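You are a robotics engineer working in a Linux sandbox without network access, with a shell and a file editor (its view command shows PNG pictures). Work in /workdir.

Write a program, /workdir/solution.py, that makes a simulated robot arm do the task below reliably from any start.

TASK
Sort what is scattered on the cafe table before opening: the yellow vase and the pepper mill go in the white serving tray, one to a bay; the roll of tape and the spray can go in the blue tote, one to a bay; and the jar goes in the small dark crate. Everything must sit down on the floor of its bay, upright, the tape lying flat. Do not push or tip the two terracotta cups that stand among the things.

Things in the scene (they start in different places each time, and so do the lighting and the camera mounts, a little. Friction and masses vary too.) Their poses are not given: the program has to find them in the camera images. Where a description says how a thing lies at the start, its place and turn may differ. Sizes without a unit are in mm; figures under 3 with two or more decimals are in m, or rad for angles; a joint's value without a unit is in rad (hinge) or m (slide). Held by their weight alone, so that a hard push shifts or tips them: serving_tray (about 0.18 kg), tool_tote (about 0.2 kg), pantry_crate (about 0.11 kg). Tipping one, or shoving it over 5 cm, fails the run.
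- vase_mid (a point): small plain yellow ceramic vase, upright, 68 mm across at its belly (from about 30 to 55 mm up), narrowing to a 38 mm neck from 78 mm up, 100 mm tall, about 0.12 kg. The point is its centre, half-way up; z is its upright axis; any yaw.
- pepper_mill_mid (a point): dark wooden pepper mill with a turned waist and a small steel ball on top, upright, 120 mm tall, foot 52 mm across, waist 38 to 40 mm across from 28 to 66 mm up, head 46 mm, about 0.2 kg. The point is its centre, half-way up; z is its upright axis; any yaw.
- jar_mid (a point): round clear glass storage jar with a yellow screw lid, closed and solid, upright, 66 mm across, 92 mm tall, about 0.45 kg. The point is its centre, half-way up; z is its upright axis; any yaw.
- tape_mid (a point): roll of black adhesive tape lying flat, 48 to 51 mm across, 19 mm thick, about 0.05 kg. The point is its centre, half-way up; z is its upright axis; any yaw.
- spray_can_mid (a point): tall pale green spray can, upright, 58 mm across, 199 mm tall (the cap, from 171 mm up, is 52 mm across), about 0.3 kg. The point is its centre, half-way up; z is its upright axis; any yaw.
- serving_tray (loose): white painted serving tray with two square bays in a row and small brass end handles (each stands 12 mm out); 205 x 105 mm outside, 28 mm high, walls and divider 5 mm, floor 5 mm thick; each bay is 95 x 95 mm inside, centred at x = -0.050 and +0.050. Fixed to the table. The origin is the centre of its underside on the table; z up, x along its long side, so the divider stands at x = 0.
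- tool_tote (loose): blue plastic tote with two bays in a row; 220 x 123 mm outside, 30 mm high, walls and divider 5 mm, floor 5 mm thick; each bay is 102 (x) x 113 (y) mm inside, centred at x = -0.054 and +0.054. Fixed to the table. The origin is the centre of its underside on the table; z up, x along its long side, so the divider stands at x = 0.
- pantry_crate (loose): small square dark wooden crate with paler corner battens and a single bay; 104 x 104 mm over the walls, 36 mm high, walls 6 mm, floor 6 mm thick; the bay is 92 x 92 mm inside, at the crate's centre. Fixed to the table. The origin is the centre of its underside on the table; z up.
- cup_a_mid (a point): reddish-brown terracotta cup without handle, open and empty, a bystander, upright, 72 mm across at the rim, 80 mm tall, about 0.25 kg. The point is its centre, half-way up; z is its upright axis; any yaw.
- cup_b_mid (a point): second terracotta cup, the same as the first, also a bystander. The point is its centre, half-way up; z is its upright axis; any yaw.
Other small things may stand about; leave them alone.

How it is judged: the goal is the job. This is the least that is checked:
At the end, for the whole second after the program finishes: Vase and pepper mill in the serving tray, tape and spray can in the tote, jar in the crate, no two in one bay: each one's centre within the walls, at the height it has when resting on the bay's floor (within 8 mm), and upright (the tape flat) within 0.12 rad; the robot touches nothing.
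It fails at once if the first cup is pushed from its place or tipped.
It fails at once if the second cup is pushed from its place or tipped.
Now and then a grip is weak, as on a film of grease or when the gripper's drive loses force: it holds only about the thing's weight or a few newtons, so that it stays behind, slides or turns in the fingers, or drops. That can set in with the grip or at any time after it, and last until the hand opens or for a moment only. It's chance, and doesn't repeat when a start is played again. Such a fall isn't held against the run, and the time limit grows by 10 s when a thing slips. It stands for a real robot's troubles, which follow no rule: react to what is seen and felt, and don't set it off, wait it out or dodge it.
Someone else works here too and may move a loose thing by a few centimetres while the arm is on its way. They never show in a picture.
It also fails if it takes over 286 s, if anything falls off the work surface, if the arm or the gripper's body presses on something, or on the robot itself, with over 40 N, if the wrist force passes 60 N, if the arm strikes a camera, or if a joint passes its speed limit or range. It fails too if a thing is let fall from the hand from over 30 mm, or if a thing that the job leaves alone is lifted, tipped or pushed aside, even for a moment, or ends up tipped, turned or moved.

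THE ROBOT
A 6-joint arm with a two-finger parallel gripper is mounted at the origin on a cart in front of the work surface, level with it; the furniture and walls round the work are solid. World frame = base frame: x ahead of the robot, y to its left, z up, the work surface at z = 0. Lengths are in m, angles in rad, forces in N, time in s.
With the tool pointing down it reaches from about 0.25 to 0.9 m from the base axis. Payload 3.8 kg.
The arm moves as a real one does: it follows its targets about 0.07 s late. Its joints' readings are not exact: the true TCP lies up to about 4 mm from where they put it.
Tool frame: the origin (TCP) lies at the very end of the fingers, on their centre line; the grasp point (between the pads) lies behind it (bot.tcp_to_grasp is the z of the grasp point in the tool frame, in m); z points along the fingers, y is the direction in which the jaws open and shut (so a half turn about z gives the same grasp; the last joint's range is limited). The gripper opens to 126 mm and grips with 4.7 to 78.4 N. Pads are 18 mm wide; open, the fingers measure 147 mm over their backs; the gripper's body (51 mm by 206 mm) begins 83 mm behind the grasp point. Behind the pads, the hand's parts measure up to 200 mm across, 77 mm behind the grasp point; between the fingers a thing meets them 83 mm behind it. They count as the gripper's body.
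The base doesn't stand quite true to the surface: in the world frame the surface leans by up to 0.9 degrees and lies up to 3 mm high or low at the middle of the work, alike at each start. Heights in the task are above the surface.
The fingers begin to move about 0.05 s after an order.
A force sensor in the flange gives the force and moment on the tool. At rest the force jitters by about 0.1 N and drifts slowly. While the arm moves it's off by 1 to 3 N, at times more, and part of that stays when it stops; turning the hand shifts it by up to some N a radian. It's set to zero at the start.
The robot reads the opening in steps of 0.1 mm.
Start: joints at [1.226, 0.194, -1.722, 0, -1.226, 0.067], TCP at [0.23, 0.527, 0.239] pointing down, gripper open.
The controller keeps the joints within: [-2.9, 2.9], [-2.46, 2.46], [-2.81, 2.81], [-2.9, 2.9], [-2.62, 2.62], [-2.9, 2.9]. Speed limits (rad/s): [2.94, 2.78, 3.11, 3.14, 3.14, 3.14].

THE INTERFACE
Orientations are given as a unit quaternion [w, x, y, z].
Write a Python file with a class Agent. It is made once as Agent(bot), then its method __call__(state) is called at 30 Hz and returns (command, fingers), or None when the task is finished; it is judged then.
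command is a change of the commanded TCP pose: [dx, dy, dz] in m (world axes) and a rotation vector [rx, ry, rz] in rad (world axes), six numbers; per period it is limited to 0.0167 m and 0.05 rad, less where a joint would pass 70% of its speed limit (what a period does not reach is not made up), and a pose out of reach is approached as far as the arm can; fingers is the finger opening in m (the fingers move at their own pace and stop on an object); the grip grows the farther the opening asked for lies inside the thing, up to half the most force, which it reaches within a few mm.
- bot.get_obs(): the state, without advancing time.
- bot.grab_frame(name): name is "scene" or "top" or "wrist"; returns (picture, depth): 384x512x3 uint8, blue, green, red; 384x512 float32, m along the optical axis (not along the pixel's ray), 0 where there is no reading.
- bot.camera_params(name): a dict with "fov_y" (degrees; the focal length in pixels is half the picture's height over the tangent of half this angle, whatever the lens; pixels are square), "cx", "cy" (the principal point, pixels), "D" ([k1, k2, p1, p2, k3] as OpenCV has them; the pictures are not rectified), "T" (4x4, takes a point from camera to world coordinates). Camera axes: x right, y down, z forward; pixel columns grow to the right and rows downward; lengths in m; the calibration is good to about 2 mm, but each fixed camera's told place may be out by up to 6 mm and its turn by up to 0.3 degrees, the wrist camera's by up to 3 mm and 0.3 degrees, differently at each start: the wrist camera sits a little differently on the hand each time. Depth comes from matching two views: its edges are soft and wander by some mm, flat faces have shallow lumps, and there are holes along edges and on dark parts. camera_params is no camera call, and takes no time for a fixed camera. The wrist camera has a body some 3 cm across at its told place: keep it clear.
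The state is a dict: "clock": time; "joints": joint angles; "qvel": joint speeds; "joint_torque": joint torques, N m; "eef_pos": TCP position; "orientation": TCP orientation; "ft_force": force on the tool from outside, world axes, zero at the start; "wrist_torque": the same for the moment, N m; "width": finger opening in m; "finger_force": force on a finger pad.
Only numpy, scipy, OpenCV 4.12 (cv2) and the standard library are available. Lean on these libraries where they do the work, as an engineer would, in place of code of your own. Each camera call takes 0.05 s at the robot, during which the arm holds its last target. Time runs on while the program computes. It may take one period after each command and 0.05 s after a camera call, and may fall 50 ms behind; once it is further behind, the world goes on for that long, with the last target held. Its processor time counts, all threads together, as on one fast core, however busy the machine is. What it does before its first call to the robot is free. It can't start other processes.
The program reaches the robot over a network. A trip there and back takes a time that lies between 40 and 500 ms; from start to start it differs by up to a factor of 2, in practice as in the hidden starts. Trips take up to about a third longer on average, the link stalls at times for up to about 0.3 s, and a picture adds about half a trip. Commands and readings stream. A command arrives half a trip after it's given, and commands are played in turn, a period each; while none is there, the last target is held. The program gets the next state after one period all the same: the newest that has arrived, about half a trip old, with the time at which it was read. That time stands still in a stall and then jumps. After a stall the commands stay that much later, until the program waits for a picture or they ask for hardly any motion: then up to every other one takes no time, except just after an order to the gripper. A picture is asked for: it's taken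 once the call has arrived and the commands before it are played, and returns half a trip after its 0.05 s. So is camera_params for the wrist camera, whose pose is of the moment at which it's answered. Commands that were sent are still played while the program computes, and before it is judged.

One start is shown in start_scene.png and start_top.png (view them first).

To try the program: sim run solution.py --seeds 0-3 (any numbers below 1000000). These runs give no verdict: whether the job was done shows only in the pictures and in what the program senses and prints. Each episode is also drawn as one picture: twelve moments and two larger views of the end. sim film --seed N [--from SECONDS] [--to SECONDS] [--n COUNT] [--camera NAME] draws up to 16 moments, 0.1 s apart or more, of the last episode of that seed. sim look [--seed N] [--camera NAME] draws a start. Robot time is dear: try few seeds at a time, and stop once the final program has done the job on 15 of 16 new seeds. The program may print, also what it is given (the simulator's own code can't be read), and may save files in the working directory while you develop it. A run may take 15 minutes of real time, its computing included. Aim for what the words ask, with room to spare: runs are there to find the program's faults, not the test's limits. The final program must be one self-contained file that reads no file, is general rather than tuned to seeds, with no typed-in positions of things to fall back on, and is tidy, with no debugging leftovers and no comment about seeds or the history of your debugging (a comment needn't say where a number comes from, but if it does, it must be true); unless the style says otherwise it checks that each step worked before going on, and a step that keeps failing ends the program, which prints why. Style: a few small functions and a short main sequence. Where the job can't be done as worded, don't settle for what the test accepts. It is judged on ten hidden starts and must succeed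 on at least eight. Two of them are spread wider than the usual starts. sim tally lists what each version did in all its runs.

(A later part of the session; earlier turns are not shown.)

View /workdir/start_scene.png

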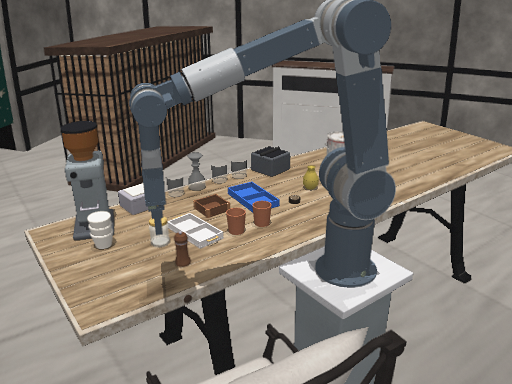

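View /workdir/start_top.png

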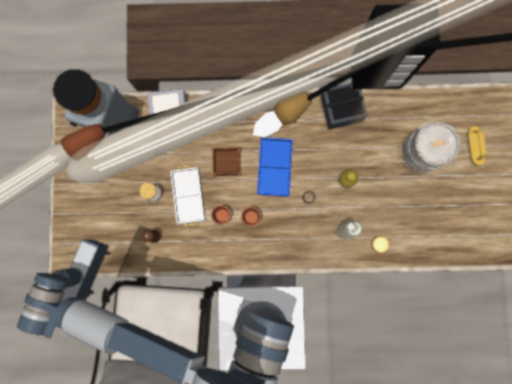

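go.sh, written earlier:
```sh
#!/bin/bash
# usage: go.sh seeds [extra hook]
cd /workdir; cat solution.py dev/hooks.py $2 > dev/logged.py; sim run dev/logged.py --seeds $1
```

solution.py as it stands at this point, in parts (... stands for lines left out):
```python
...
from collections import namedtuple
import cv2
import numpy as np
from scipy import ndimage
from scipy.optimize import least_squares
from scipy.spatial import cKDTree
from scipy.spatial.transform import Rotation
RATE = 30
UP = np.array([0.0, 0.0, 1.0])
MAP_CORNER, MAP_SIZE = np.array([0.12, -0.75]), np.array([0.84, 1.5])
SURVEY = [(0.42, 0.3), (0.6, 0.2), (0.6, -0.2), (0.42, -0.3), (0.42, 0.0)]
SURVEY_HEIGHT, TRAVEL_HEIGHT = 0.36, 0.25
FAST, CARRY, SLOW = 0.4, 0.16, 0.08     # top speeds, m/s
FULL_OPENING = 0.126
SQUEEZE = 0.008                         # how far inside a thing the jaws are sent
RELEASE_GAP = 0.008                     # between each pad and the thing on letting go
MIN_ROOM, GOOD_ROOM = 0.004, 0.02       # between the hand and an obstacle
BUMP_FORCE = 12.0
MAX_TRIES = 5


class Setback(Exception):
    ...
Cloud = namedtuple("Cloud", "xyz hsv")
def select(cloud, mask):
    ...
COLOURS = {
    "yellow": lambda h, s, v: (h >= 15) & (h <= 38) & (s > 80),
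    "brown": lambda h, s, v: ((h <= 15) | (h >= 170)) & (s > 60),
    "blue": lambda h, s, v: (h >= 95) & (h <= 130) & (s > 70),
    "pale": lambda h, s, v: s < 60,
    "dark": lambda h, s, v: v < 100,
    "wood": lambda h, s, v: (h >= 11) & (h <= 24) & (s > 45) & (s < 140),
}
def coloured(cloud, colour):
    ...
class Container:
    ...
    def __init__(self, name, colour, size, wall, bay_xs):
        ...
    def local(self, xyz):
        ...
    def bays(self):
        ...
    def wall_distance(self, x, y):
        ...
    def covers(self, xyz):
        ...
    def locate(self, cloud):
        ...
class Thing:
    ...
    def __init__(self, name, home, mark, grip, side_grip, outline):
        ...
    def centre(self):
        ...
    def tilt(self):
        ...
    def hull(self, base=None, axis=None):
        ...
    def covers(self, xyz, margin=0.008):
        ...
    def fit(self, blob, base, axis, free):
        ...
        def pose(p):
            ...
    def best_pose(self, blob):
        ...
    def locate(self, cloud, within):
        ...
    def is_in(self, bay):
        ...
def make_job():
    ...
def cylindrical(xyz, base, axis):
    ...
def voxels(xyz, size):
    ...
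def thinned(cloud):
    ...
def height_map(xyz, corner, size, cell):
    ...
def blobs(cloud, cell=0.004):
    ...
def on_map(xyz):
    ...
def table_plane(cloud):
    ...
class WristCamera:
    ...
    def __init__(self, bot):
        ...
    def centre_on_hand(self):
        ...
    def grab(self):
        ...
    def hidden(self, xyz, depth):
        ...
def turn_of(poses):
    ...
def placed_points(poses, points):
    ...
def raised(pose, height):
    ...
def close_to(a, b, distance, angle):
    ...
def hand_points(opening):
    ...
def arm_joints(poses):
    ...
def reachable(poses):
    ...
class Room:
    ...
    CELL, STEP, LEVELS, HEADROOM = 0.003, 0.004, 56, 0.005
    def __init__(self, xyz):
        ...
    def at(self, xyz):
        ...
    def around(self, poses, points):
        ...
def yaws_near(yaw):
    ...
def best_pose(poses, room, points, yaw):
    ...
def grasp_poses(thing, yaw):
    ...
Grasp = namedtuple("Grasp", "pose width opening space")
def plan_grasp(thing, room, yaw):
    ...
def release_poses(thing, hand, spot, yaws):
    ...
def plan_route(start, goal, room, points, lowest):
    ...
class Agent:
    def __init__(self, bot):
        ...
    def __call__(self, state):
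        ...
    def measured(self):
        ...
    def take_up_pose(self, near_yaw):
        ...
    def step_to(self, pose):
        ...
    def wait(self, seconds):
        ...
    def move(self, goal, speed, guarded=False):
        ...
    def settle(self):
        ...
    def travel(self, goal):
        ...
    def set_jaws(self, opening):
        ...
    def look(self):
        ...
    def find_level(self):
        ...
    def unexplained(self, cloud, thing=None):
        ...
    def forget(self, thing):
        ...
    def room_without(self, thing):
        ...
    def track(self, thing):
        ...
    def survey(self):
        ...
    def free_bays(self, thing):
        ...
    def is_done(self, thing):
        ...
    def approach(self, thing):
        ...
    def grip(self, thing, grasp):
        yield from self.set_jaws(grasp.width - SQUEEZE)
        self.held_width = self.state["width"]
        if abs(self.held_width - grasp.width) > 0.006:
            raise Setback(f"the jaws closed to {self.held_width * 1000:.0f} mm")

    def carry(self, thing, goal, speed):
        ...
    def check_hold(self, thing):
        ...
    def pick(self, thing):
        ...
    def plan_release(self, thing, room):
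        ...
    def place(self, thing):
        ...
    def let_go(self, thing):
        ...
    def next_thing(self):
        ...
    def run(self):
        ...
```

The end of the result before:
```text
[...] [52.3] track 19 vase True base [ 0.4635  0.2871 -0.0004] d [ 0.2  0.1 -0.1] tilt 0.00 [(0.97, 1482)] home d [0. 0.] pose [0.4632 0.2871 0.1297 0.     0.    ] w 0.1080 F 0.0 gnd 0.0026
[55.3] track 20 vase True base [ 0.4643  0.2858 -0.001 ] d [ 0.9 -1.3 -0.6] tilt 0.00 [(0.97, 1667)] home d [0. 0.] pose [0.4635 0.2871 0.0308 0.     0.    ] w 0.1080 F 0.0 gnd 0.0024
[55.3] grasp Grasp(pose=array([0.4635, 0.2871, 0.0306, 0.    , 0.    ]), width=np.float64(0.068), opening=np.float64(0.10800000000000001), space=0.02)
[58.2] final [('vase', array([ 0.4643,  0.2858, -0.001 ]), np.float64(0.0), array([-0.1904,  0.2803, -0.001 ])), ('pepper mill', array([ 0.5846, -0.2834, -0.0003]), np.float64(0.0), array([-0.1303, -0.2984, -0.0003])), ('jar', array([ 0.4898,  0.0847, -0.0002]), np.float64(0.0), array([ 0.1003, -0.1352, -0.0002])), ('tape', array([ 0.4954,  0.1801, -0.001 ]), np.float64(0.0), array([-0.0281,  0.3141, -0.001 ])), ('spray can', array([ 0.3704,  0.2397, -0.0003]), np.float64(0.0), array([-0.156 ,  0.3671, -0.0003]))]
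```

```bash
cd /workdir; cat > dev/lg.py <<'E'
import pickle,sys,numpy as np
np.set_printoptions(precision=4,suppress=True,linewidth=200)
o=pickle.load(open(f'data/r_{sys.argv[1]}.pkl','rb'));a,b=map(float,sys.argv[2:4]);k=int(sys.argv[4]) if len(sys.argv)>4 else 1
for st,op,p in o['log'][::k]:
    if a<=st['clock']<=b: print('%.2f'%st['clock'],'cmd %.4f w %.4f F %.1f'%(op,st['width'],st['finger_force']),st['eef_pos'],p[:3],st['ft_force'].round(1))
E
cat > dev/fr.py <<'E'
import pickle,sys,numpy as np,cv2
o=pickle.load(open(f'data/r_{sys.argv[1]}.pkl','rb'));T=[]
for i in map(int,sys.argv[2:]):
    (im,d),st=o['frames'][i];im=im[:300].copy();cv2.putText(im,'%d t=%.1f'%(i,st['clock']),(5,20),0,.6,(0,255,0),2)
    z=cv2.applyColorMap(np.clip(d[:300]/.45*255,0,255).astype('uint8'),cv2.COLORMAP_TURBO);z[d[:300]==0]=0;T.append(np.vstack([im,z]))
while len(T)%3: T.append(T[0]*0)
cv2.imwrite('/tmp/fr.png',np.vstack([np.hstack(T[i:i+3]) for i in range(0,len(T),3)]))
E
python3 dev/lg.py 57620 20.9 23.2; python3 dev/fr.py 57620 7 8 9
```

View /tmp/fr.png

```text
21.12 cmd 0.0600 w 0.1080 F 0.0 [0.4579 0.2686 0.0335] [0.4587 0.2691 0.0305] [-3.4 -0.6  0.4]
21.16 cmd 0.0600 w 0.1080 F 0.0 [0.4579 0.2686 0.0335] [0.4587 0.2691 0.0305] [-3.4 -0.7  0.5]
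21.19 cmd 0.0600 w 0.1080 F 0.0 [0.4579 0.2686 0.0335] [0.4587 0.2691 0.0305] [-3.3 -0.5  0.6]
21.24 cmd 0.0600 w 0.1080 F 0.0 [0.4579 0.2686 0.0335] [0.4587 0.2691 0.0305] [-3.1 -0.6  0.6]
21.27 cmd 0.0600 w 0.1080 F 0.0 [0.4579 0.2686 0.0335] [0.4587 0.2691 0.0305] [-3.3 -0.5  0.6]
21.29 cmd 0.0600 w 0.1080 F 0.0 [0.4579 0.2686 0.0335] [0.4587 0.2691 0.0305] [-3.2 -0.6  0.6]
21.32 cmd 0.0600 w 0.1080 F 0.0 [0.4579 0.2686 0.0335] [0.4587 0.2691 0.0305] [-3.3 -0.6  0.5]
21.36 cmd 0.0600 w 0.1080 F 0.0 [0.4579 0.2686 0.0335] [0.4587 0.2691 0.0305] [-3.3 -0.5  0.3]
21.39 cmd 0.0600 w 0.1080 F 0.0 [0.4579 0.2686 0.0335] [0.4587 0.2691 0.0305] [-3.4 -0.6  0.5]
21.42 cmd 0.0600 w 0.1080 F 0.0 [0.4579 0.2686 0.0335] [0.4587 0.2691 0.0305] [-3.3 -0.6  0.6]
21.44 cmd 0.0600 w 0.1080 F 0.0 [0.4579 0.2686 0.0335] [0.4587 0.2691 0.0305] [-3.5 -0.6  0.4]
21.50 cmd 0.0600 w 0.1080 F 0.0 [0.4579 0.2686 0.0335] [0.4587 0.2691 0.0305] [-3.5 -0.6  0.7]
21.53 cmd 0.0600 w 0.1080 F 0.0 [0.4579 0.2686 0.0335] [0.4587 0.2691 0.0305] [-3.5 -0.6  0.5]
21.57 cmd 0.0600 w 0.1043 F 0.0 [0.4579 0.2686 0.0335] [0.4587 0.2691 0.0305] [-3.5 -0.6  0.4]
21.61 cmd 0.0600 w 0.0989 F 0.0 [0.4579 0.2686 0.0335] [0.4587 0.2691 0.0305] [-3.4 -0.7  0.7]
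21.64 cmd 0.0600 w 0.0924 F 0.0 [0.4579 0.2686 0.0335] [0.4587 0.2691 0.0305] [-3.2 -0.5  0.6]
21.68 cmd 0.0600 w 0.0854 F 0.0 [0.4579 0.2686 0.0335] [0.4587 0.2691 0.0305] [-3.4 -0.6  0.4]
21.71 cmd 0.0600 w 0.0782 F 0.0 [0.4579 0.2686 0.0335] [0.4587 0.2691 0.0305] [-3.4 -0.6  0.5]
21.73 cmd 0.0600 w 0.0726 F 0.0 [0.4579 0.2686 0.0335] [0.4587 0.2691 0.0305] [-3.3 -0.7  0.5]
21.75 cmd 0.0600 w 0.0690 F 0.4 [0.4579 0.2686 0.0335] [0.4587 0.2691 0.0305] [-3.7 -3.5  1.1]
21.78 cmd 0.0600 w 0.0646 F 16.1 [0.4579 0.2686 0.0335] [0.4587 0.2691 0.0305] [-2.3 -1.6 -0.1]
21.83 cmd 0.0600 w 0.0637 F 39.0 [0.458  0.2687 0.0337] [0.4587 0.2691 0.0305] [-3.1 -0.4 -0.4]
21.88 cmd 0.0600 w 0.0636 F 39.0 [0.4581 0.2687 0.0339] [0.4587 0.2691 0.0305] [-3.4 -0.5 -0.7]
21.91 cmd 0.0600 w 0.0636 F 39.0 [0.4582 0.2688 0.0341] [0.4587 0.2691 0.0305] [-3.9 -0.5 -0.7]
21.93 cmd 0.0600 w 0.0636 F 39.0 [0.4582 0.2688 0.0342] [0.4587 0.2691 0.0305] [-3.9 -0.5 -0.9]
21.96 cmd 0.0600 w 0.0634 F 37.9 [0.4583 0.2688 0.0343] [0.4587 0.2691 0.0305] [-4.7 -2.3  5.8]
21.99 cmd 0.0600 w 0.0618 F 0.5 [0.4584 0.2689 0.0345] [0.4587 0.2691 0.0305] [-3.8  1.3  0.7]
22.03 cmd 0.0600 w 0.0608 F 10.7 [0.4584 0.2689 0.0346] [0.4587 0.2691 0.0305] [-3.8  0.1 -1.1]
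22.07 cmd 0.0840 w 0.0605 F 18.9 [0.4584 0.2689 0.0345] [0.4587 0.2691 0.0305] [-3.6 -0.3 -0.7]
22.11 cmd 0.0840 w 0.0605 F 20.7 [0.4584 0.2689 0.0345] [0.4587 0.2691 0.0305] [-3.4 -0.1 -0.8]
22.12 cmd 0.0840 w 0.0605 F 20.9 [0.4584 0.2689 0.0345] [0.4587 0.2691 0.0305] [-3.5 -0.2 -0.8]
22.15 cmd 0.0840 w 0.0605 F 21.3 [0.4584 0.2689 0.0346] [0.4587 0.2691 0.0305] [-3.5 -0.3 -0.7]
22.21 cmd 0.0840 w 0.0605 F 21.5 [0.4584 0.2689 0.0346] [0.4587 0.2691 0.0305] [-3.4 -0.3 -0.8]
22.24 cmd 0.0840 w 0.0605 F 21.5 [0.4584 0.2689 0.0345] [0.4587 0.2691 0.0305] [-3.4 -0.4 -0.7]
22.27 cmd 0.0840 w 0.0605 F 21.5 [0.4584 0.2689 0.0346] [0.4587 0.2691 0.0305] [-3.3 -0.5 -0.6]
22.31 cmd 0.0840 w 0.0605 F 21.5 [0.4584 0.2689 0.0345] [0.4587 0.2691 0.0305] [-3.5 -0.4 -0.9]
22.33 cmd 0.0840 w 0.0605 F 21.5 [0.4584 0.2689 0.0345] [0.4587 0.2691 0.0305] [-3.5 -0.3 -0.6]
22.37 cmd 0.0840 w 0.0605 F 21.5 [0.4584 0.2689 0.0346] [0.4587 0.2691 0.0305] [-3.4 -0.2 -0.7]
22.40 cmd 0.0840 w 0.0605 F 21.5 [0.4584 0.2689 0.0345] [0.4587 0.2691 0.0305] [-3.6 -0.2 -0.7]
22.43 cmd 0.0840 w 0.0605 F 21.5 [0.4584 0.2689 0.0346] [0.4587 0.2691 0.0305] [-3.5 -0.4 -0.7]
22.46 cmd 0.0840 w 0.0605 F 21.5 [0.4584 0.2689 0.0345] [0.4587 0.2691 0.0305] [-3.4 -0.5 -0.7]
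22.49 cmd 0.0840 w 0.0613 F 0.1 [0.4584 0.2689 0.0346] [0.4587 0.2691 0.0305] [-3.6 -0.3 -0. ]
22.53 cmd 0.0840 w 0.0667 F 0.0 [0.4584 0.2689 0.0346] [0.4587 0.2691 0.0305] [-3.6 -0.1  0. ]
22.57 cmd 0.0840 w 0.0728 F 0.0 [0.4584 0.2689 0.0346] [0.4587 0.2691 0.0305] [-3.6 -0.2 -0.1]
22.61 cmd 0.0840 w 0.0792 F 0.0 [0.4584 0.2689 0.0346] [0.4587 0.2691 0.0305] [-3.5 -0.1  0.1]
22.63 cmd 0.0840 w 0.0812 F 0.0 [0.4584 0.2689 0.0346] [0.4587 0.2691 0.0305] [-3.7 -0.3 -0. ]
22.67 cmd 0.0840 w 0.0826 F 0.0 [0.4584 0.2689 0.0346] [0.4587 0.2691 0.0305] [-3.5 -0.2 -0.1]
22.70 cmd 0.0840 w 0.0833 F 0.0 [0.4584 0.2689 0.0346] [0.4587 0.2691 0.0305] [-3.7 -0.3 -0. ]
22.71 cmd 0.0840 w 0.0835 F 0.0 [0.4584 0.2689 0.0346] [0.4587 0.2691 0.0305] [-3.5 -0.1 -0.1]
22.74 cmd 0.0840 w 0.0837 F 0.0 [0.4584 0.2689 0.0346] [0.4587 0.2691 0.0306] [-3.6 -0.3 -0.1]
22.80 cmd 0.0840 w 0.0840 F 0.0 [0.4584 0.2689 0.0346] [0.4587 0.2691 0.0309] [-3.7 -0.   0. ]
22.82 cmd 0.0840 w 0.0840 F 0.0 [0.4584 0.2689 0.0346] [0.4587 0.2691 0.0316] [-3.5 -0.2 -0.1]
22.86 cmd 0.0840 w 0.0840 F 0.0 [0.4584 0.2689 0.0346] [0.4587 0.2691 0.033 ] [-3.6 -0.   0.2]
22.89 cmd 0.0840 w 0.0840 F 0.0 [0.4584 0.2689 0.0346] [0.4587 0.2691 0.0352] [-3.4  0.1  0. ]
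22.93 cmd 0.0840 w 0.0840 F 0.0 [0.4584 0.2689 0.0346] [0.4587 0.2691 0.0381] [-3.4 -0.2  0. ]
22.96 cmd 0.0840 w 0.0840 F 0.0 [0.4584 0.2689 0.0346] [0.4587 0.2691 0.0417] [-3.7 -0.   0.1]
22.99 cmd 0.0840 w 0.0840 F 0.0 [0.4584 0.2689 0.0346] [0.4587 0.2691 0.0458] [-3.5 -0.1  0. ]
23.03 cmd 0.0840 w 0.0840 F 0.0 [0.4584 0.2689 0.0346] [0.4587 0.2691 0.05  ] [-3.6 -0.1 -0.1]
23.07 cmd 0.0840 w 0.0840 F 0.0 [0.4584 0.2689 0.0346] [0.4587 0.2691 0.0544] [-3.5  0.2  0. ]
23.10 cmd 0.0840 w 0.0840 F 0.0 [0.4584 0.2689 0.0346] [0.4587 0.2691 0.0587] [-3.6 -0.1  0.1]
23.13 cmd 0.0840 w 0.0840 F 0.0 [0.4584 0.2689 0.0346] [0.4587 0.2691 0.063 ] [-3.6 -0.1  0.2]
23.16 cmd 0.0840 w 0.0840 F 0.0 [0.4584 0.2689 0.0346] [0.4587 0.2691 0.0674] [-3.5 -0.2  0.2]
23.19 cmd 0.0840 w 0.0840 F 0.0 [0.4584 0.2689 0.0346] [0.4587 0.2691 0.0717] [-3.6 -0.1  0. ]
```

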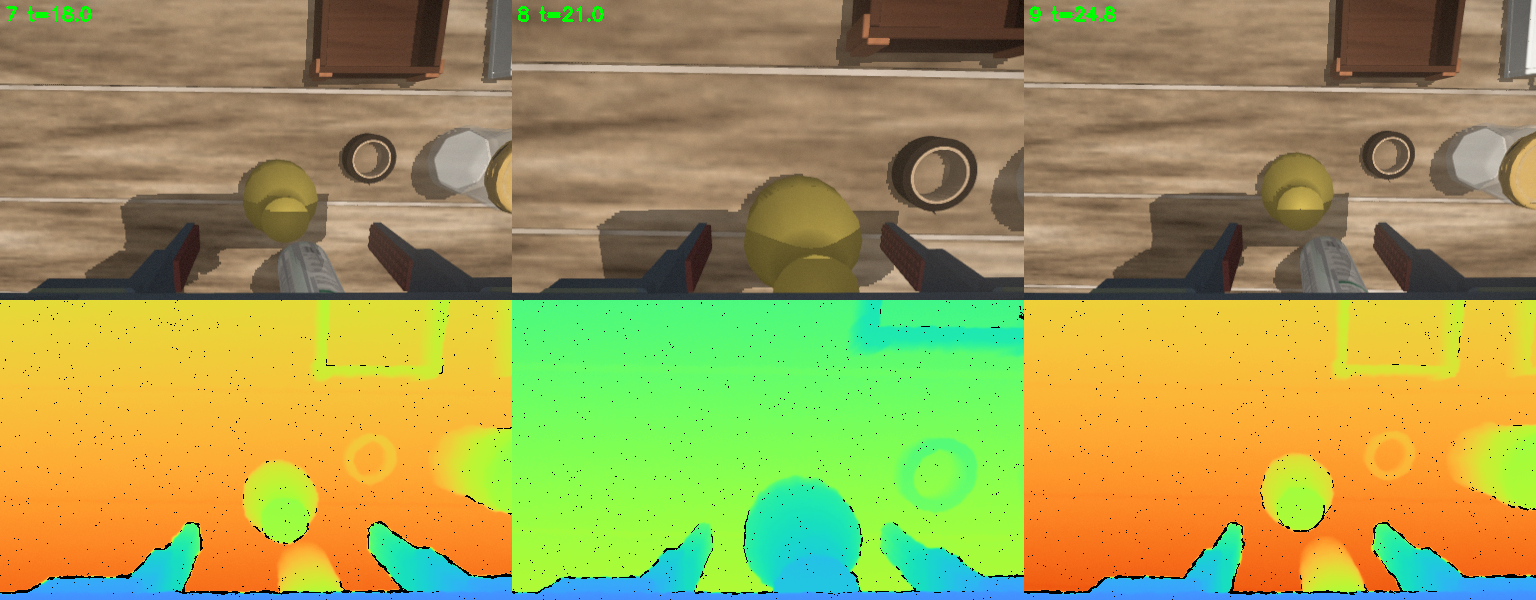

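```bash
cd /workdir; sim film --seed 1 --from 21.3 --to 22.5 --n 12 --camera wrist; python3 dev/lg.py 57620 30.2 30.8;  python3 dev/lg.py 57620 55.9 56.5
```

```text
picture: /workdir/pics/part_0_1.png
30.23 cmd 0.0600 w 0.1032 F 0.0 [0.4619 0.2742 0.0351] [0.4626 0.2748 0.0321] [-3.2  0.3  0.3]
30.26 cmd 0.0600 w 0.0973 F 0.0 [0.4619 0.2742 0.0351] [0.4626 0.2748 0.0321] [-3.5  0.4  0.2]
30.28 cmd 0.0600 w 0.0924 F 0.0 [0.4619 0.2742 0.0351] [0.4626 0.2748 0.0321] [-3.3  0.4  0.2]
30.32 cmd 0.0600 w 0.0854 F 0.0 [0.4619 0.2742 0.0351] [0.4626 0.2748 0.0321] [-3.4  0.5  0.4]
30.35 cmd 0.0600 w 0.0782 F 0.0 [0.4619 0.2742 0.0351] [0.4626 0.2748 0.0321] [-3.2  0.5  0.3]
30.38 cmd 0.0600 w 0.0708 F 0.0 [0.4619 0.2742 0.0351] [0.4626 0.2748 0.0321] [-2.6 -0.   0.2]
30.41 cmd 0.0600 w 0.0664 F 0.0 [0.4619 0.2742 0.0351] [0.4626 0.2748 0.0321] [-3.1  0.7  0.3]
30.44 cmd 0.0600 w 0.0631 F 0.1 [0.4619 0.2742 0.0351] [0.4626 0.2748 0.0321] [-3.1  0.3 -0. ]
30.49 cmd 0.0600 w 0.0613 F 21.3 [0.462  0.2743 0.0354] [0.4626 0.2748 0.0321] [-3.   0.8 -1.5]
30.52 cmd 0.0600 w 0.0611 F 30.7 [0.4621 0.2743 0.0355] [0.4626 0.2748 0.0321] [-3.2  0.6 -1.2]
30.55 cmd 0.0600 w 0.0609 F 35.0 [0.4622 0.2744 0.0357] [0.4626 0.2748 0.0321] [-3.3  0.8 -1. ]
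30.59 cmd 0.0840 w 0.0609 F 36.4 [0.4622 0.2744 0.0358] [0.4626 0.2748 0.0321] [-3.3  0.5 -1.2]
30.62 cmd 0.0840 w 0.0609 F 36.7 [0.4623 0.2744 0.0359] [0.4626 0.2748 0.0321] [-3.3  0.5 -1.2]
30.65 cmd 0.0840 w 0.0609 F 36.8 [0.4623 0.2745 0.036 ] [0.4626 0.2748 0.0321] [-3.3  0.7 -1. ]
30.68 cmd 0.0840 w 0.0609 F 36.8 [0.4623 0.2745 0.036 ] [0.4626 0.2748 0.0321] [-3.3  0.9 -1.3]
30.72 cmd 0.0840 w 0.0609 F 36.8 [0.4623 0.2745 0.036 ] [0.4626 0.2748 0.0321] [-3.3  0.8 -1.2]
30.75 cmd 0.0840 w 0.0609 F 36.9 [0.4623 0.2745 0.036 ] [0.4626 0.2748 0.0321] [-3.5  0.7 -1.3]
30.79 cmd 0.0840 w 0.0609 F 36.9 [0.4623 0.2745 0.036 ] [0.4626 0.2748 0.0321] [-3.4  0.6 -1.2]
55.92 cmd 0.0600 w 0.0924 F 0.0 [0.4628 0.2865 0.0338] [0.4635 0.2871 0.0308] [-3.6  0.5 -0. ]
55.95 cmd 0.0600 w 0.0854 F 0.0 [0.4628 0.2865 0.0338] [0.4635 0.2871 0.0308] [-3.4  0.4  0. ]
55.98 cmd 0.0600 w 0.0782 F 0.0 [0.4628 0.2865 0.0338] [0.4635 0.2871 0.0308] [-3.7  0.3  0. ]
56.02 cmd 0.0600 w 0.0708 F 1.6 [0.4628 0.2865 0.0338] [0.4635 0.2871 0.0308] [-3.  -1.   0.6]
56.06 cmd 0.0600 w 0.0645 F 0.0 [0.4628 0.2866 0.0338] [0.4635 0.2871 0.0308] [-3.3  0.6  0.1]
56.09 cmd 0.0600 w 0.0622 F 3.1 [0.4628 0.2866 0.0338] [0.4635 0.2871 0.0308] [-3.6  1.9 -0.3]
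56.11 cmd 0.0600 w 0.0617 F 16.5 [0.4628 0.2866 0.0338] [0.4635 0.2871 0.0308] [-3.3  0.8  0. ]
56.13 cmd 0.0600 w 0.0613 F 32.1 [0.4628 0.2865 0.0339] [0.4635 0.2871 0.0308] [-3.5  0.7 -1.2]
56.17 cmd 0.0600 w 0.0612 F 37.6 [0.4628 0.2866 0.034 ] [0.4635 0.2871 0.0308] [-3.7  0.6 -1.2]
56.17 cmd 0.0600 w 0.0612 F 37.6 [0.4629 0.2866 0.034 ] [0.4635 0.2871 0.0308] [-3.8  0.6 -1.2]
56.21 cmd 0.0600 w 0.0612 F 37.6 [0.4629 0.2866 0.0342] [0.4635 0.2871 0.0308] [-3.8  0.6 -0.9]
56.27 cmd 0.0600 w 0.0611 F 37.6 [0.463  0.2867 0.0345] [0.4635 0.2871 0.0308] [-3.5  0.4 -1.3]
56.33 cmd 0.0600 w 0.0611 F 37.6 [0.4631 0.2868 0.0347] [0.4635 0.2871 0.0308] [-3.8  0.5 -0.9]
56.36 cmd 0.0840 w 0.0611 F 37.6 [0.4631 0.2868 0.0347] [0.4635 0.2871 0.0308] [-3.7  0.7 -0.9]
56.39 cmd 0.0840 w 0.0611 F 37.6 [0.4631 0.2868 0.0348] [0.4635 0.2871 0.0308] [-3.7  0.5 -1.2]
56.42 cmd 0.0840 w 0.0611 F 37.6 [0.4631 0.2868 0.0348] [0.4635 0.2871 0.0308] [-3.7  0.5 -1.1]
56.42 cmd 0.0840 w 0.0611 F 37.6 [0.4631 0.2868 0.0348] [0.4635 0.2871 0.0308] [-3.7  0.5 -1.1]
56.46 cmd 0.0840 w 0.0611 F 37.6 [0.4631 0.2868 0.0348] [0.4635 0.2871 0.0308] [-3.6  0.5 -1.1]
```

View /workdir/pics/part_0_1.png

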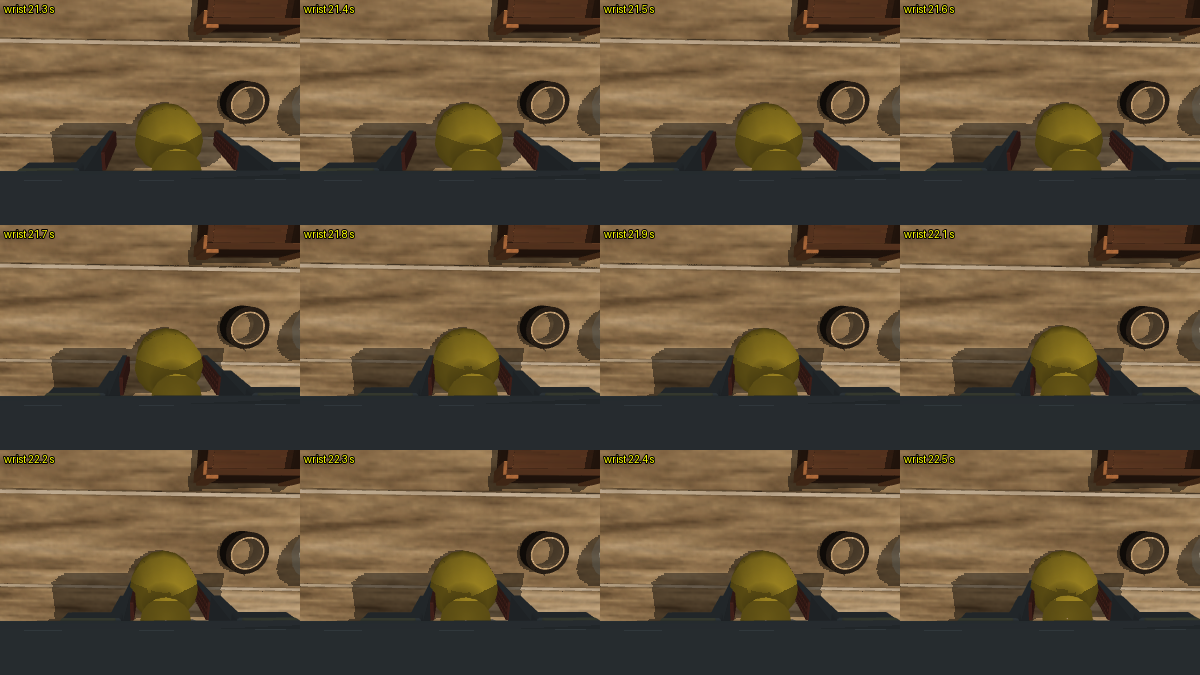

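```bash
cd /workdir; sed -i 's/^SQUEEZE = 0.008 /SQUEEZE = 0.018 /; s/abs(self.held_width - grasp.width) > 0.006/abs(self.held_width - grasp.width) > 0.012/' solution.py; rm data/r_*; dev/go.sh 1; cat data/r_*.txt | cut -c1-260
```

```text
seed 1: ran (124.02 s, 11.6 s of it while the program computed)
  peaks (forces smoothed over 0.04 s; joint_speed as a share of its limit): {'wrist_N': 36.6, 'joint_speed': 0.5}
  printed:
    [31.3] vase: no bay is free
    [54.3] pepper mill: in the tray
    [72.2] jar: in the crate
    [90.8] tape: in the tote
    [109.9] spray can: in the tote
    [120.6] done: everything sits in its bay
    tag 57620 offsets [[10, -2, -1], [3, -3, 0], [4, 0, 0], [-3, -3, -1], [-1, -3, 0]]
seed 1 drawn, picture: /workdir/pics/film_7_1.png
1 run
[18.1] track 7 vase True base [ 0.459   0.2691 -0.0005] d [-3.  -2.4  0. ] tilt 0.00 [(0.97, 1492)] home d [0. 0.] pose [0.462  0.2715 0.1321 0.     0.    ] w 0.1080 F 0.0 gnd 0.0027
[21.1] track 8 vase True base [ 0.4602  0.2675 -0.001 ] d [ 1.2 -1.6 -0.5] tilt 0.00 [(0.97, 1679)] home d [0. 0.] pose [0.459  0.2691 0.0305 0.     0.    ] w 0.1080 F 0.0 gnd 0.0027
[21.1] grasp Grasp(pose=array([0.459 , 0.2691, 0.0305, 0.    , 0.    ]), width=np.float64(0.068), opening=np.float64(0.10800000000000001), space=0.02)
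[22.1] gripped 0.06361599999999999 38.98174279660452
[23.0] carry [0.459  0.2691 0.0745 0.     0.    ] True base z 0.043 [-3.7417  0.8751 -1.5346]
[23.9] track 9 vase True base [0.4609 0.2717 0.0452] d [0.7 4.1 2.2] tilt 0.00 [(0.97, 1555)] home d [0. 0.] pose [0.459  0.2691 0.0745 0.     0.    ] w 0.0636 F 39.0 gnd 0.0026
[24.6] carry [0.459  0.2691 0.0845 0.     0.    ] True base z 0.053 [-3.3106  0.2508 -1.632 ]
[25.6] carry [0.55   0.3    0.0845 0.     0.    ] True base z 0.053 [-3.8917 -0.1171 -2.047 ]
[28.0] carry [ 0.7315  0.0338  0.0845  0.     -0.    ] True base z 0.053 [-3.5577 -0.7202 -0.7475]
[28.9] track 10 vase True base [0.7338 0.0334 0.0493] d [ 1.1  1.2 -3.7] tilt 0.00 [(0.97, 1525)] home d [0. 0.] pose [0.7315 0.0338 0.08   0.     0.    ] w 0.0636 F 39.0 gnd 0.0072
[29.3] carry [0.7315 0.0338 0.08   0.     0.    ] True base z 0.053 [-4.3154 -0.1985 -1.1557]
[30.4] carry [ 0.6337  0.0237  0.08   -0.8727 -0.    ] True base z 0.053 [-4.0723  2.137  -1.9611]
[31.3] track 11 vase True base [0.633  0.0239 0.0513] d [-0.3  2.1 -1.7] tilt 0.00 [(0.97, 1546)] home d [-1. -3.] pose [ 0.6337  0.0237  0.08   -0.8727  0.    ] w 0.0636 F 39.0 gnd 0.0072
[34.4] track 12 vase True base [0.6376 0.0207 0.0043] d [  4.3  -1.1 -48.7] tilt 0.00 [(0.96, 1221)] home d [-1.  3.] pose [ 0.6337  0.0237  0.1933 -0.8727  0.    ] w 0.0840 F 0.0 gnd 0.0069
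[39.2] track 13 pepper mill True base [ 0.589  -0.2838  0.    ] d [5.  0.8 0.2] tilt 0.00 [(0.97, 1050)] home d [0. 0.] pose [ 0.5841 -0.2846  0.134  -0.8727  0.    ] w 0.0920 F 0.0 gnd 0.0107
[42.0] track 14 pepper mill True base [ 0.5891 -0.2852 -0.0001] d [ 0.1 -1.4 -0.1] tilt 0.00 [(0.97, 1417)] home d [0. 0.] pose [ 0.589  -0.2838  0.055  -0.8727  0.    ] w 0.0920 F 0.0 gnd 0.0107
[42.0] grasp Grasp(pose=array([ 0.589 , -0.2838,  0.055 , -0.8727,  0.    ]), width=np.float64(0.046), opening=np.float64(0.092), space=0.02)
[43.0] gripped 0.042496 39.199985644700064
[44.0] carry [ 0.589  -0.2838  0.0981 -0.8727  0.    ] True base z 0.043 [-5.5337  2.8821 -1.4185]
[44.9] track 15 pepper mill True base [ 0.5905 -0.2847  0.0451] d [1.4 0.5 2.1] tilt 0.00 [(0.98, 1317)] home d [0. 0.] pose [ 0.589  -0.2838  0.0981 -0.8727  0.    ] w 0.0425 F 39.2 gnd 0.0107
[45.3] carry [ 0.589  -0.2838  0.0981 -0.8727  0.    ] True base z 0.043 [-5.4797  2.7081 -2.3823]
[46.1] carry [ 0.65   -0.3     0.0981 -0.8178 -0.    ] True base z 0.043 [-6.6688  3.5198 -2.6974]
[48.6] carry [ 0.7301  0.0335  0.0981 -0.5236 -0.    ] True base z 0.043 [-5.8789  0.2939 -2.4238]
[49.5] track 16 pepper mill True base [0.7328 0.0343 0.0471] d [2.1 2.  4.1] tilt 0.00 [(0.97, 1342)] home d [ 1. -1.] pose [ 0.7301  0.0335  0.1015 -0.5236 -0.    ] w 0.0425 F 39.2 gnd 0.0072
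[50.0] carry [ 0.729   0.0305  0.1015 -0.5236 -0.    ] True base z 0.047 [-5.3055  0.6498 -1.5448]
[50.8] carry [ 0.729   0.0305  0.0664 -0.5236 -0.    ] True base z 0.012 [-4.4256  0.7159 -0.177 ]
[51.5] carry [ 0.729   0.0305  0.0604 -0.5236 -0.    ] True base z 0.006 [-5.5731  1.1777 -2.0355]
[54.3] track 17 pepper mill True base [0.7302 0.0281 0.0049] d [-1.5 -3.1 -1.1] tilt 0.00 [(0.98, 1012)] home d [-1. -1.] pose [ 0.729   0.0305  0.1538 -0.5236 -0.    ] w 0.0620 F 0.0 gnd 0.0075
[58.4] track 18 jar True base [ 0.4934  0.081  -0.0002] d [ 3.5 -4.3 -0.1] tilt 0.00 [(0.98, 1621)] home d [-1. -1.] pose [ 0.4899  0.0853  0.1242 -0.5236  0.    ] w 0.1060 F 0.0 gnd 0.0052
[61.2] track 19 jar True base [ 0.4941  0.0796 -0.0003] d [ 0.7 -1.4 -0.1] tilt 0.00 [(0.97, 1750)] home d [ 1. -3.] pose [ 0.4934  0.081   0.0397 -0.5236  0.    ] w 0.1060 F 0.0 gnd 0.0053
[61.2] grasp Grasp(pose=array([ 0.4934,  0.081 ,  0.0398, -0.5236,  0.    ]), width=np.float64(0.066), opening=np.float64(0.10600000000000001), space=0.02)
[62.2] gripped 0.066176 38.65358641163766
[63.2] carry [ 0.4934  0.081   0.0909 -0.5236  0.    ] True base z 0.051 [-4.3303  1.3481 -4.935 ]
[64.1] track 20 jar True base [0.4958 0.0817 0.0522] d [1.7 2.1 1.2] tilt 0.00 [(0.97, 1687)] home d [-1.  1.] pose [ 0.4934  0.081   0.0908 -0.5236  0.    ] w 0.0662 F 38.7 gnd 0.0054
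[64.5] carry [ 0.4934  0.081   0.0908 -0.5236  0.    ] True base z 0.051 [-5.1146  0.7578 -4.6373]
[65.1] carry [ 0.5     0.1     0.0908 -0.5236  0.    ] True base z 0.051 [-4.9258  0.9896 -4.877 ]
[66.4] carry [ 0.6243  0.1844  0.0908 -0.5236 -0.    ] True base z 0.051 [-5.7433  0.553  -5.1924]
[67.3] track 21 jar True base [0.6267 0.1846 0.0511] d [1.7 1.6 0.1] tilt 0.00 [(0.96, 1691)] home d [-1.  3.] pose [ 0.6243  0.1844  0.0926 -0.5236  0.    ] w 0.0662 F 38.7 gnd 0.0037
[67.8] carry [ 0.6233  0.1874  0.0926 -0.5236 -0.    ] True base z 0.051 [-5.6047  1.039  -5.1287]
[68.7] carry [ 0.6233  0.1874  0.0546 -0.5236 -0.    ] True base z 0.013 [-5.8348  2.5567 -3.8754]
[69.3] carry [ 0.6233  0.1874  0.0486 -0.5236 -0.    ] True base z 0.007 [-5.8744  0.3116 -3.6814]
[72.2] track 22 jar True base [0.6244 0.1865 0.0058] d [ 0.4  0.5 -1.2] tilt 0.00 [(0.97, 1632)] home d [ 1. -1.] pose [ 0.6233  0.1874  0.1379 -0.5236  0.    ] w 0.0822 F 0.0 gnd 0.0047
[76.4] track 23 tape True base [ 0.4947  0.1769 -0.0008] d [-1.4 -2.5  0.3] tilt 0.00 [(0.99, 575)] home d [0. 0.] pose [ 0.4961  0.1794  0.0494 -0.5236  0.    ] w 0.0890 F 0.0 gnd 0.0032
[78.8] track 24 tape True base [ 0.496   0.1768 -0.0008] d [ 1.3 -0.1 -0. ] tilt 0.00 [(0.99, 647)] home d [0. 0.] pose [ 0.4947  0.1769  0.0014 -0.5236  0.    ] w 0.0890 F 0.0 gnd 0.0041
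[78.8] grasp Grasp(pose=array([ 0.4947,  0.1769,  0.0022, -0.5236,  0.    ]), width=np.float64(0.0495), opening=np.float64(0.089), space=0.02)
[79.8] gripped 0.04736 39.19956497848034
[80.8] carry [ 0.4947  0.1769  0.0472 -0.5236  0.    ] True base z 0.045 [-5.2969  1.3831 -0.4775]
[81.7] track 25 tape True base [0.4966 0.1772 0.047 ] d [0.6 0.3 2. ] tilt 0.00 [(0.99, 685)] home d [0. 0.] pose [ 0.4947  0.1769  0.0471 -0.5236  0.    ] w 0.0474 F 39.2 gnd 0.0042
[82.1] carry [ 0.4947  0.1769  0.0471 -0.5236  0.    ] True base z 0.045 [-4.9027  1.2675 -0.4275]
[82.8] carry [ 0.45    0.15    0.0471 -0.5493  0.    ] True base z 0.045 [-2.4844  2.8152 -0.5806]
[85.1] carry [ 0.5597 -0.1375  0.0471 -0.6981 -0.    ] True base z 0.045 [-6.0086  2.3132 -0.3956]
[86.0] track 26 tape True base [ 0.5608 -0.1396  0.0414] d [-0.2 -1.8 -3.6] tilt 0.00 [(0.99, 667)] home d [ 5. -1.] pose [ 0.5597 -0.1375  0.0427 -0.6981  0.    ] w 0.0474 F 39.2 gnd 0.0086
[86.7] carry [ 0.5647 -0.1385  0.0427 -0.6981 -0.    ] True base z 0.045 [-6.1637  1.2775 -0.8016]
[87.5] carry [ 0.5647 -0.1385  0.0097 -0.6981 -0.    ] True base z 0.012 [-5.1683  2.0247 -0.089 ]
[88.1] carry [ 0.5647 -0.1385  0.0037 -0.6981 -0.    ] True base z 0.006 [-5.7413  2.1253  0.2032]
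[90.8] track 27 tape True base [ 0.5687 -0.1333  0.0044] d [ 2.7  5.5 -1.6] tilt 0.00 [(0.98, 586)] home d [5. 5.] pose [ 0.5647 -0.1385  0.065  -0.6981 -0.    ] w 0.0655 F 0.0 gnd 0.0086
[94.8] track 28 spray can True base [0.37   0.2374 0.    ] d [-0.7 -1.8  0.5] tilt 0.00 [(0.89, 1289)] home d [0. 0.] pose [ 0.3707  0.2392  0.2345 -0.6981  0.    ] w 0.0980 F 0.0 gnd 0.0026
[97.7] track 29 spray can True base [ 0.371   0.2371 -0.0002] d [ 1.  -0.3 -0.2] tilt 0.00 [(0.95, 1766)] home d [0. 0.] pose [ 0.37    0.2374  0.1319 -0.6981  0.    ] w 0.0980 F 0.0 gnd 0.0027
[97.7] grasp Grasp(pose=array([ 0.37  ,  0.2374,  0.132 , -0.6981,  0.    ]), width=np.float64(0.058), opening=np.float64(0.098), space=0.02)
[98.7] gripped 0.051968 37.980033912317595
[99.7] carry [ 0.37    0.2374  0.1771 -0.6981  0.    ] True base z 0.045 [-5.1519  0.863  -2.8653]
[100.6] track 30 spray can True base [0.3708 0.2368 0.0469] d [-0.2 -0.3  1.9] tilt 0.00 [(0.95, 1678)] home d [0. 0.] pose [ 0.37    0.2374  0.177  -0.6981  0.    ] w 0.0520 F 38.0 gnd 0.0028
[101.0] carry [ 0.37    0.2374  0.177  -0.6981  0.    ] True base z 0.045 [-5.7776  2.1925 -2.1443]
[101.6] carry [ 0.4     0.2     0.177  -0.6981  0.    ] True base z 0.045 [-6.4006  4.1555 -2.0269]
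[104.1] carry [ 0.462  -0.1297  0.177  -0.6981 -0.    ] True base z 0.045 [-5.1633  2.3073 -2.5288]
[105.0] track 31 spray can True base [ 0.4613 -0.1322  0.0409] d [-1.7 -2.1 -4.1] tilt 0.00 [(0.95, 1622)] home d [-1. -1.] pose [ 0.462  -0.1297  0.1718 -0.6981  0.    ] w 0.0520 F 38.0 gnd 0.0079
[105.4] carry [ 0.461  -0.1307  0.1718 -0.6981 -0.    ] True base z 0.045 [-5.2933  2.2767 -2.3372]
[106.2] carry [ 0.461  -0.1307  0.1388 -0.6981 -0.    ] True base z 0.012 [-4.7326  2.285  -2.5945]
[106.9] carry [ 0.461  -0.1307  0.1328 -0.6981 -0.    ] True base z 0.006 [-5.886   1.894  -1.8321]
[109.9] track 32 spray can True base [ 0.4603 -0.1303  0.0049] d [-1.7  0.8 -1.1] tilt 0.00 [(0.89, 1277)] home d [-1.  1.] pose [ 0.461  -0.1307  0.245  -0.6981  0.    ] w 0.0740 F 0.0 gnd 0.0079
[120.6] final [('vase', array([0.6382, 0.0204, 0.0037]), np.float64(0.0), array([-0.0404, -0.0034,  0.0037])), ('pepper mill', array([0.7303, 0.0302, 0.005 ]), np.float64(0.0), array([ 0.0522, -0.0033,  0.005 ])), ('jar', array([0.6268, 0.189 , 0.0056]), np.fl
```

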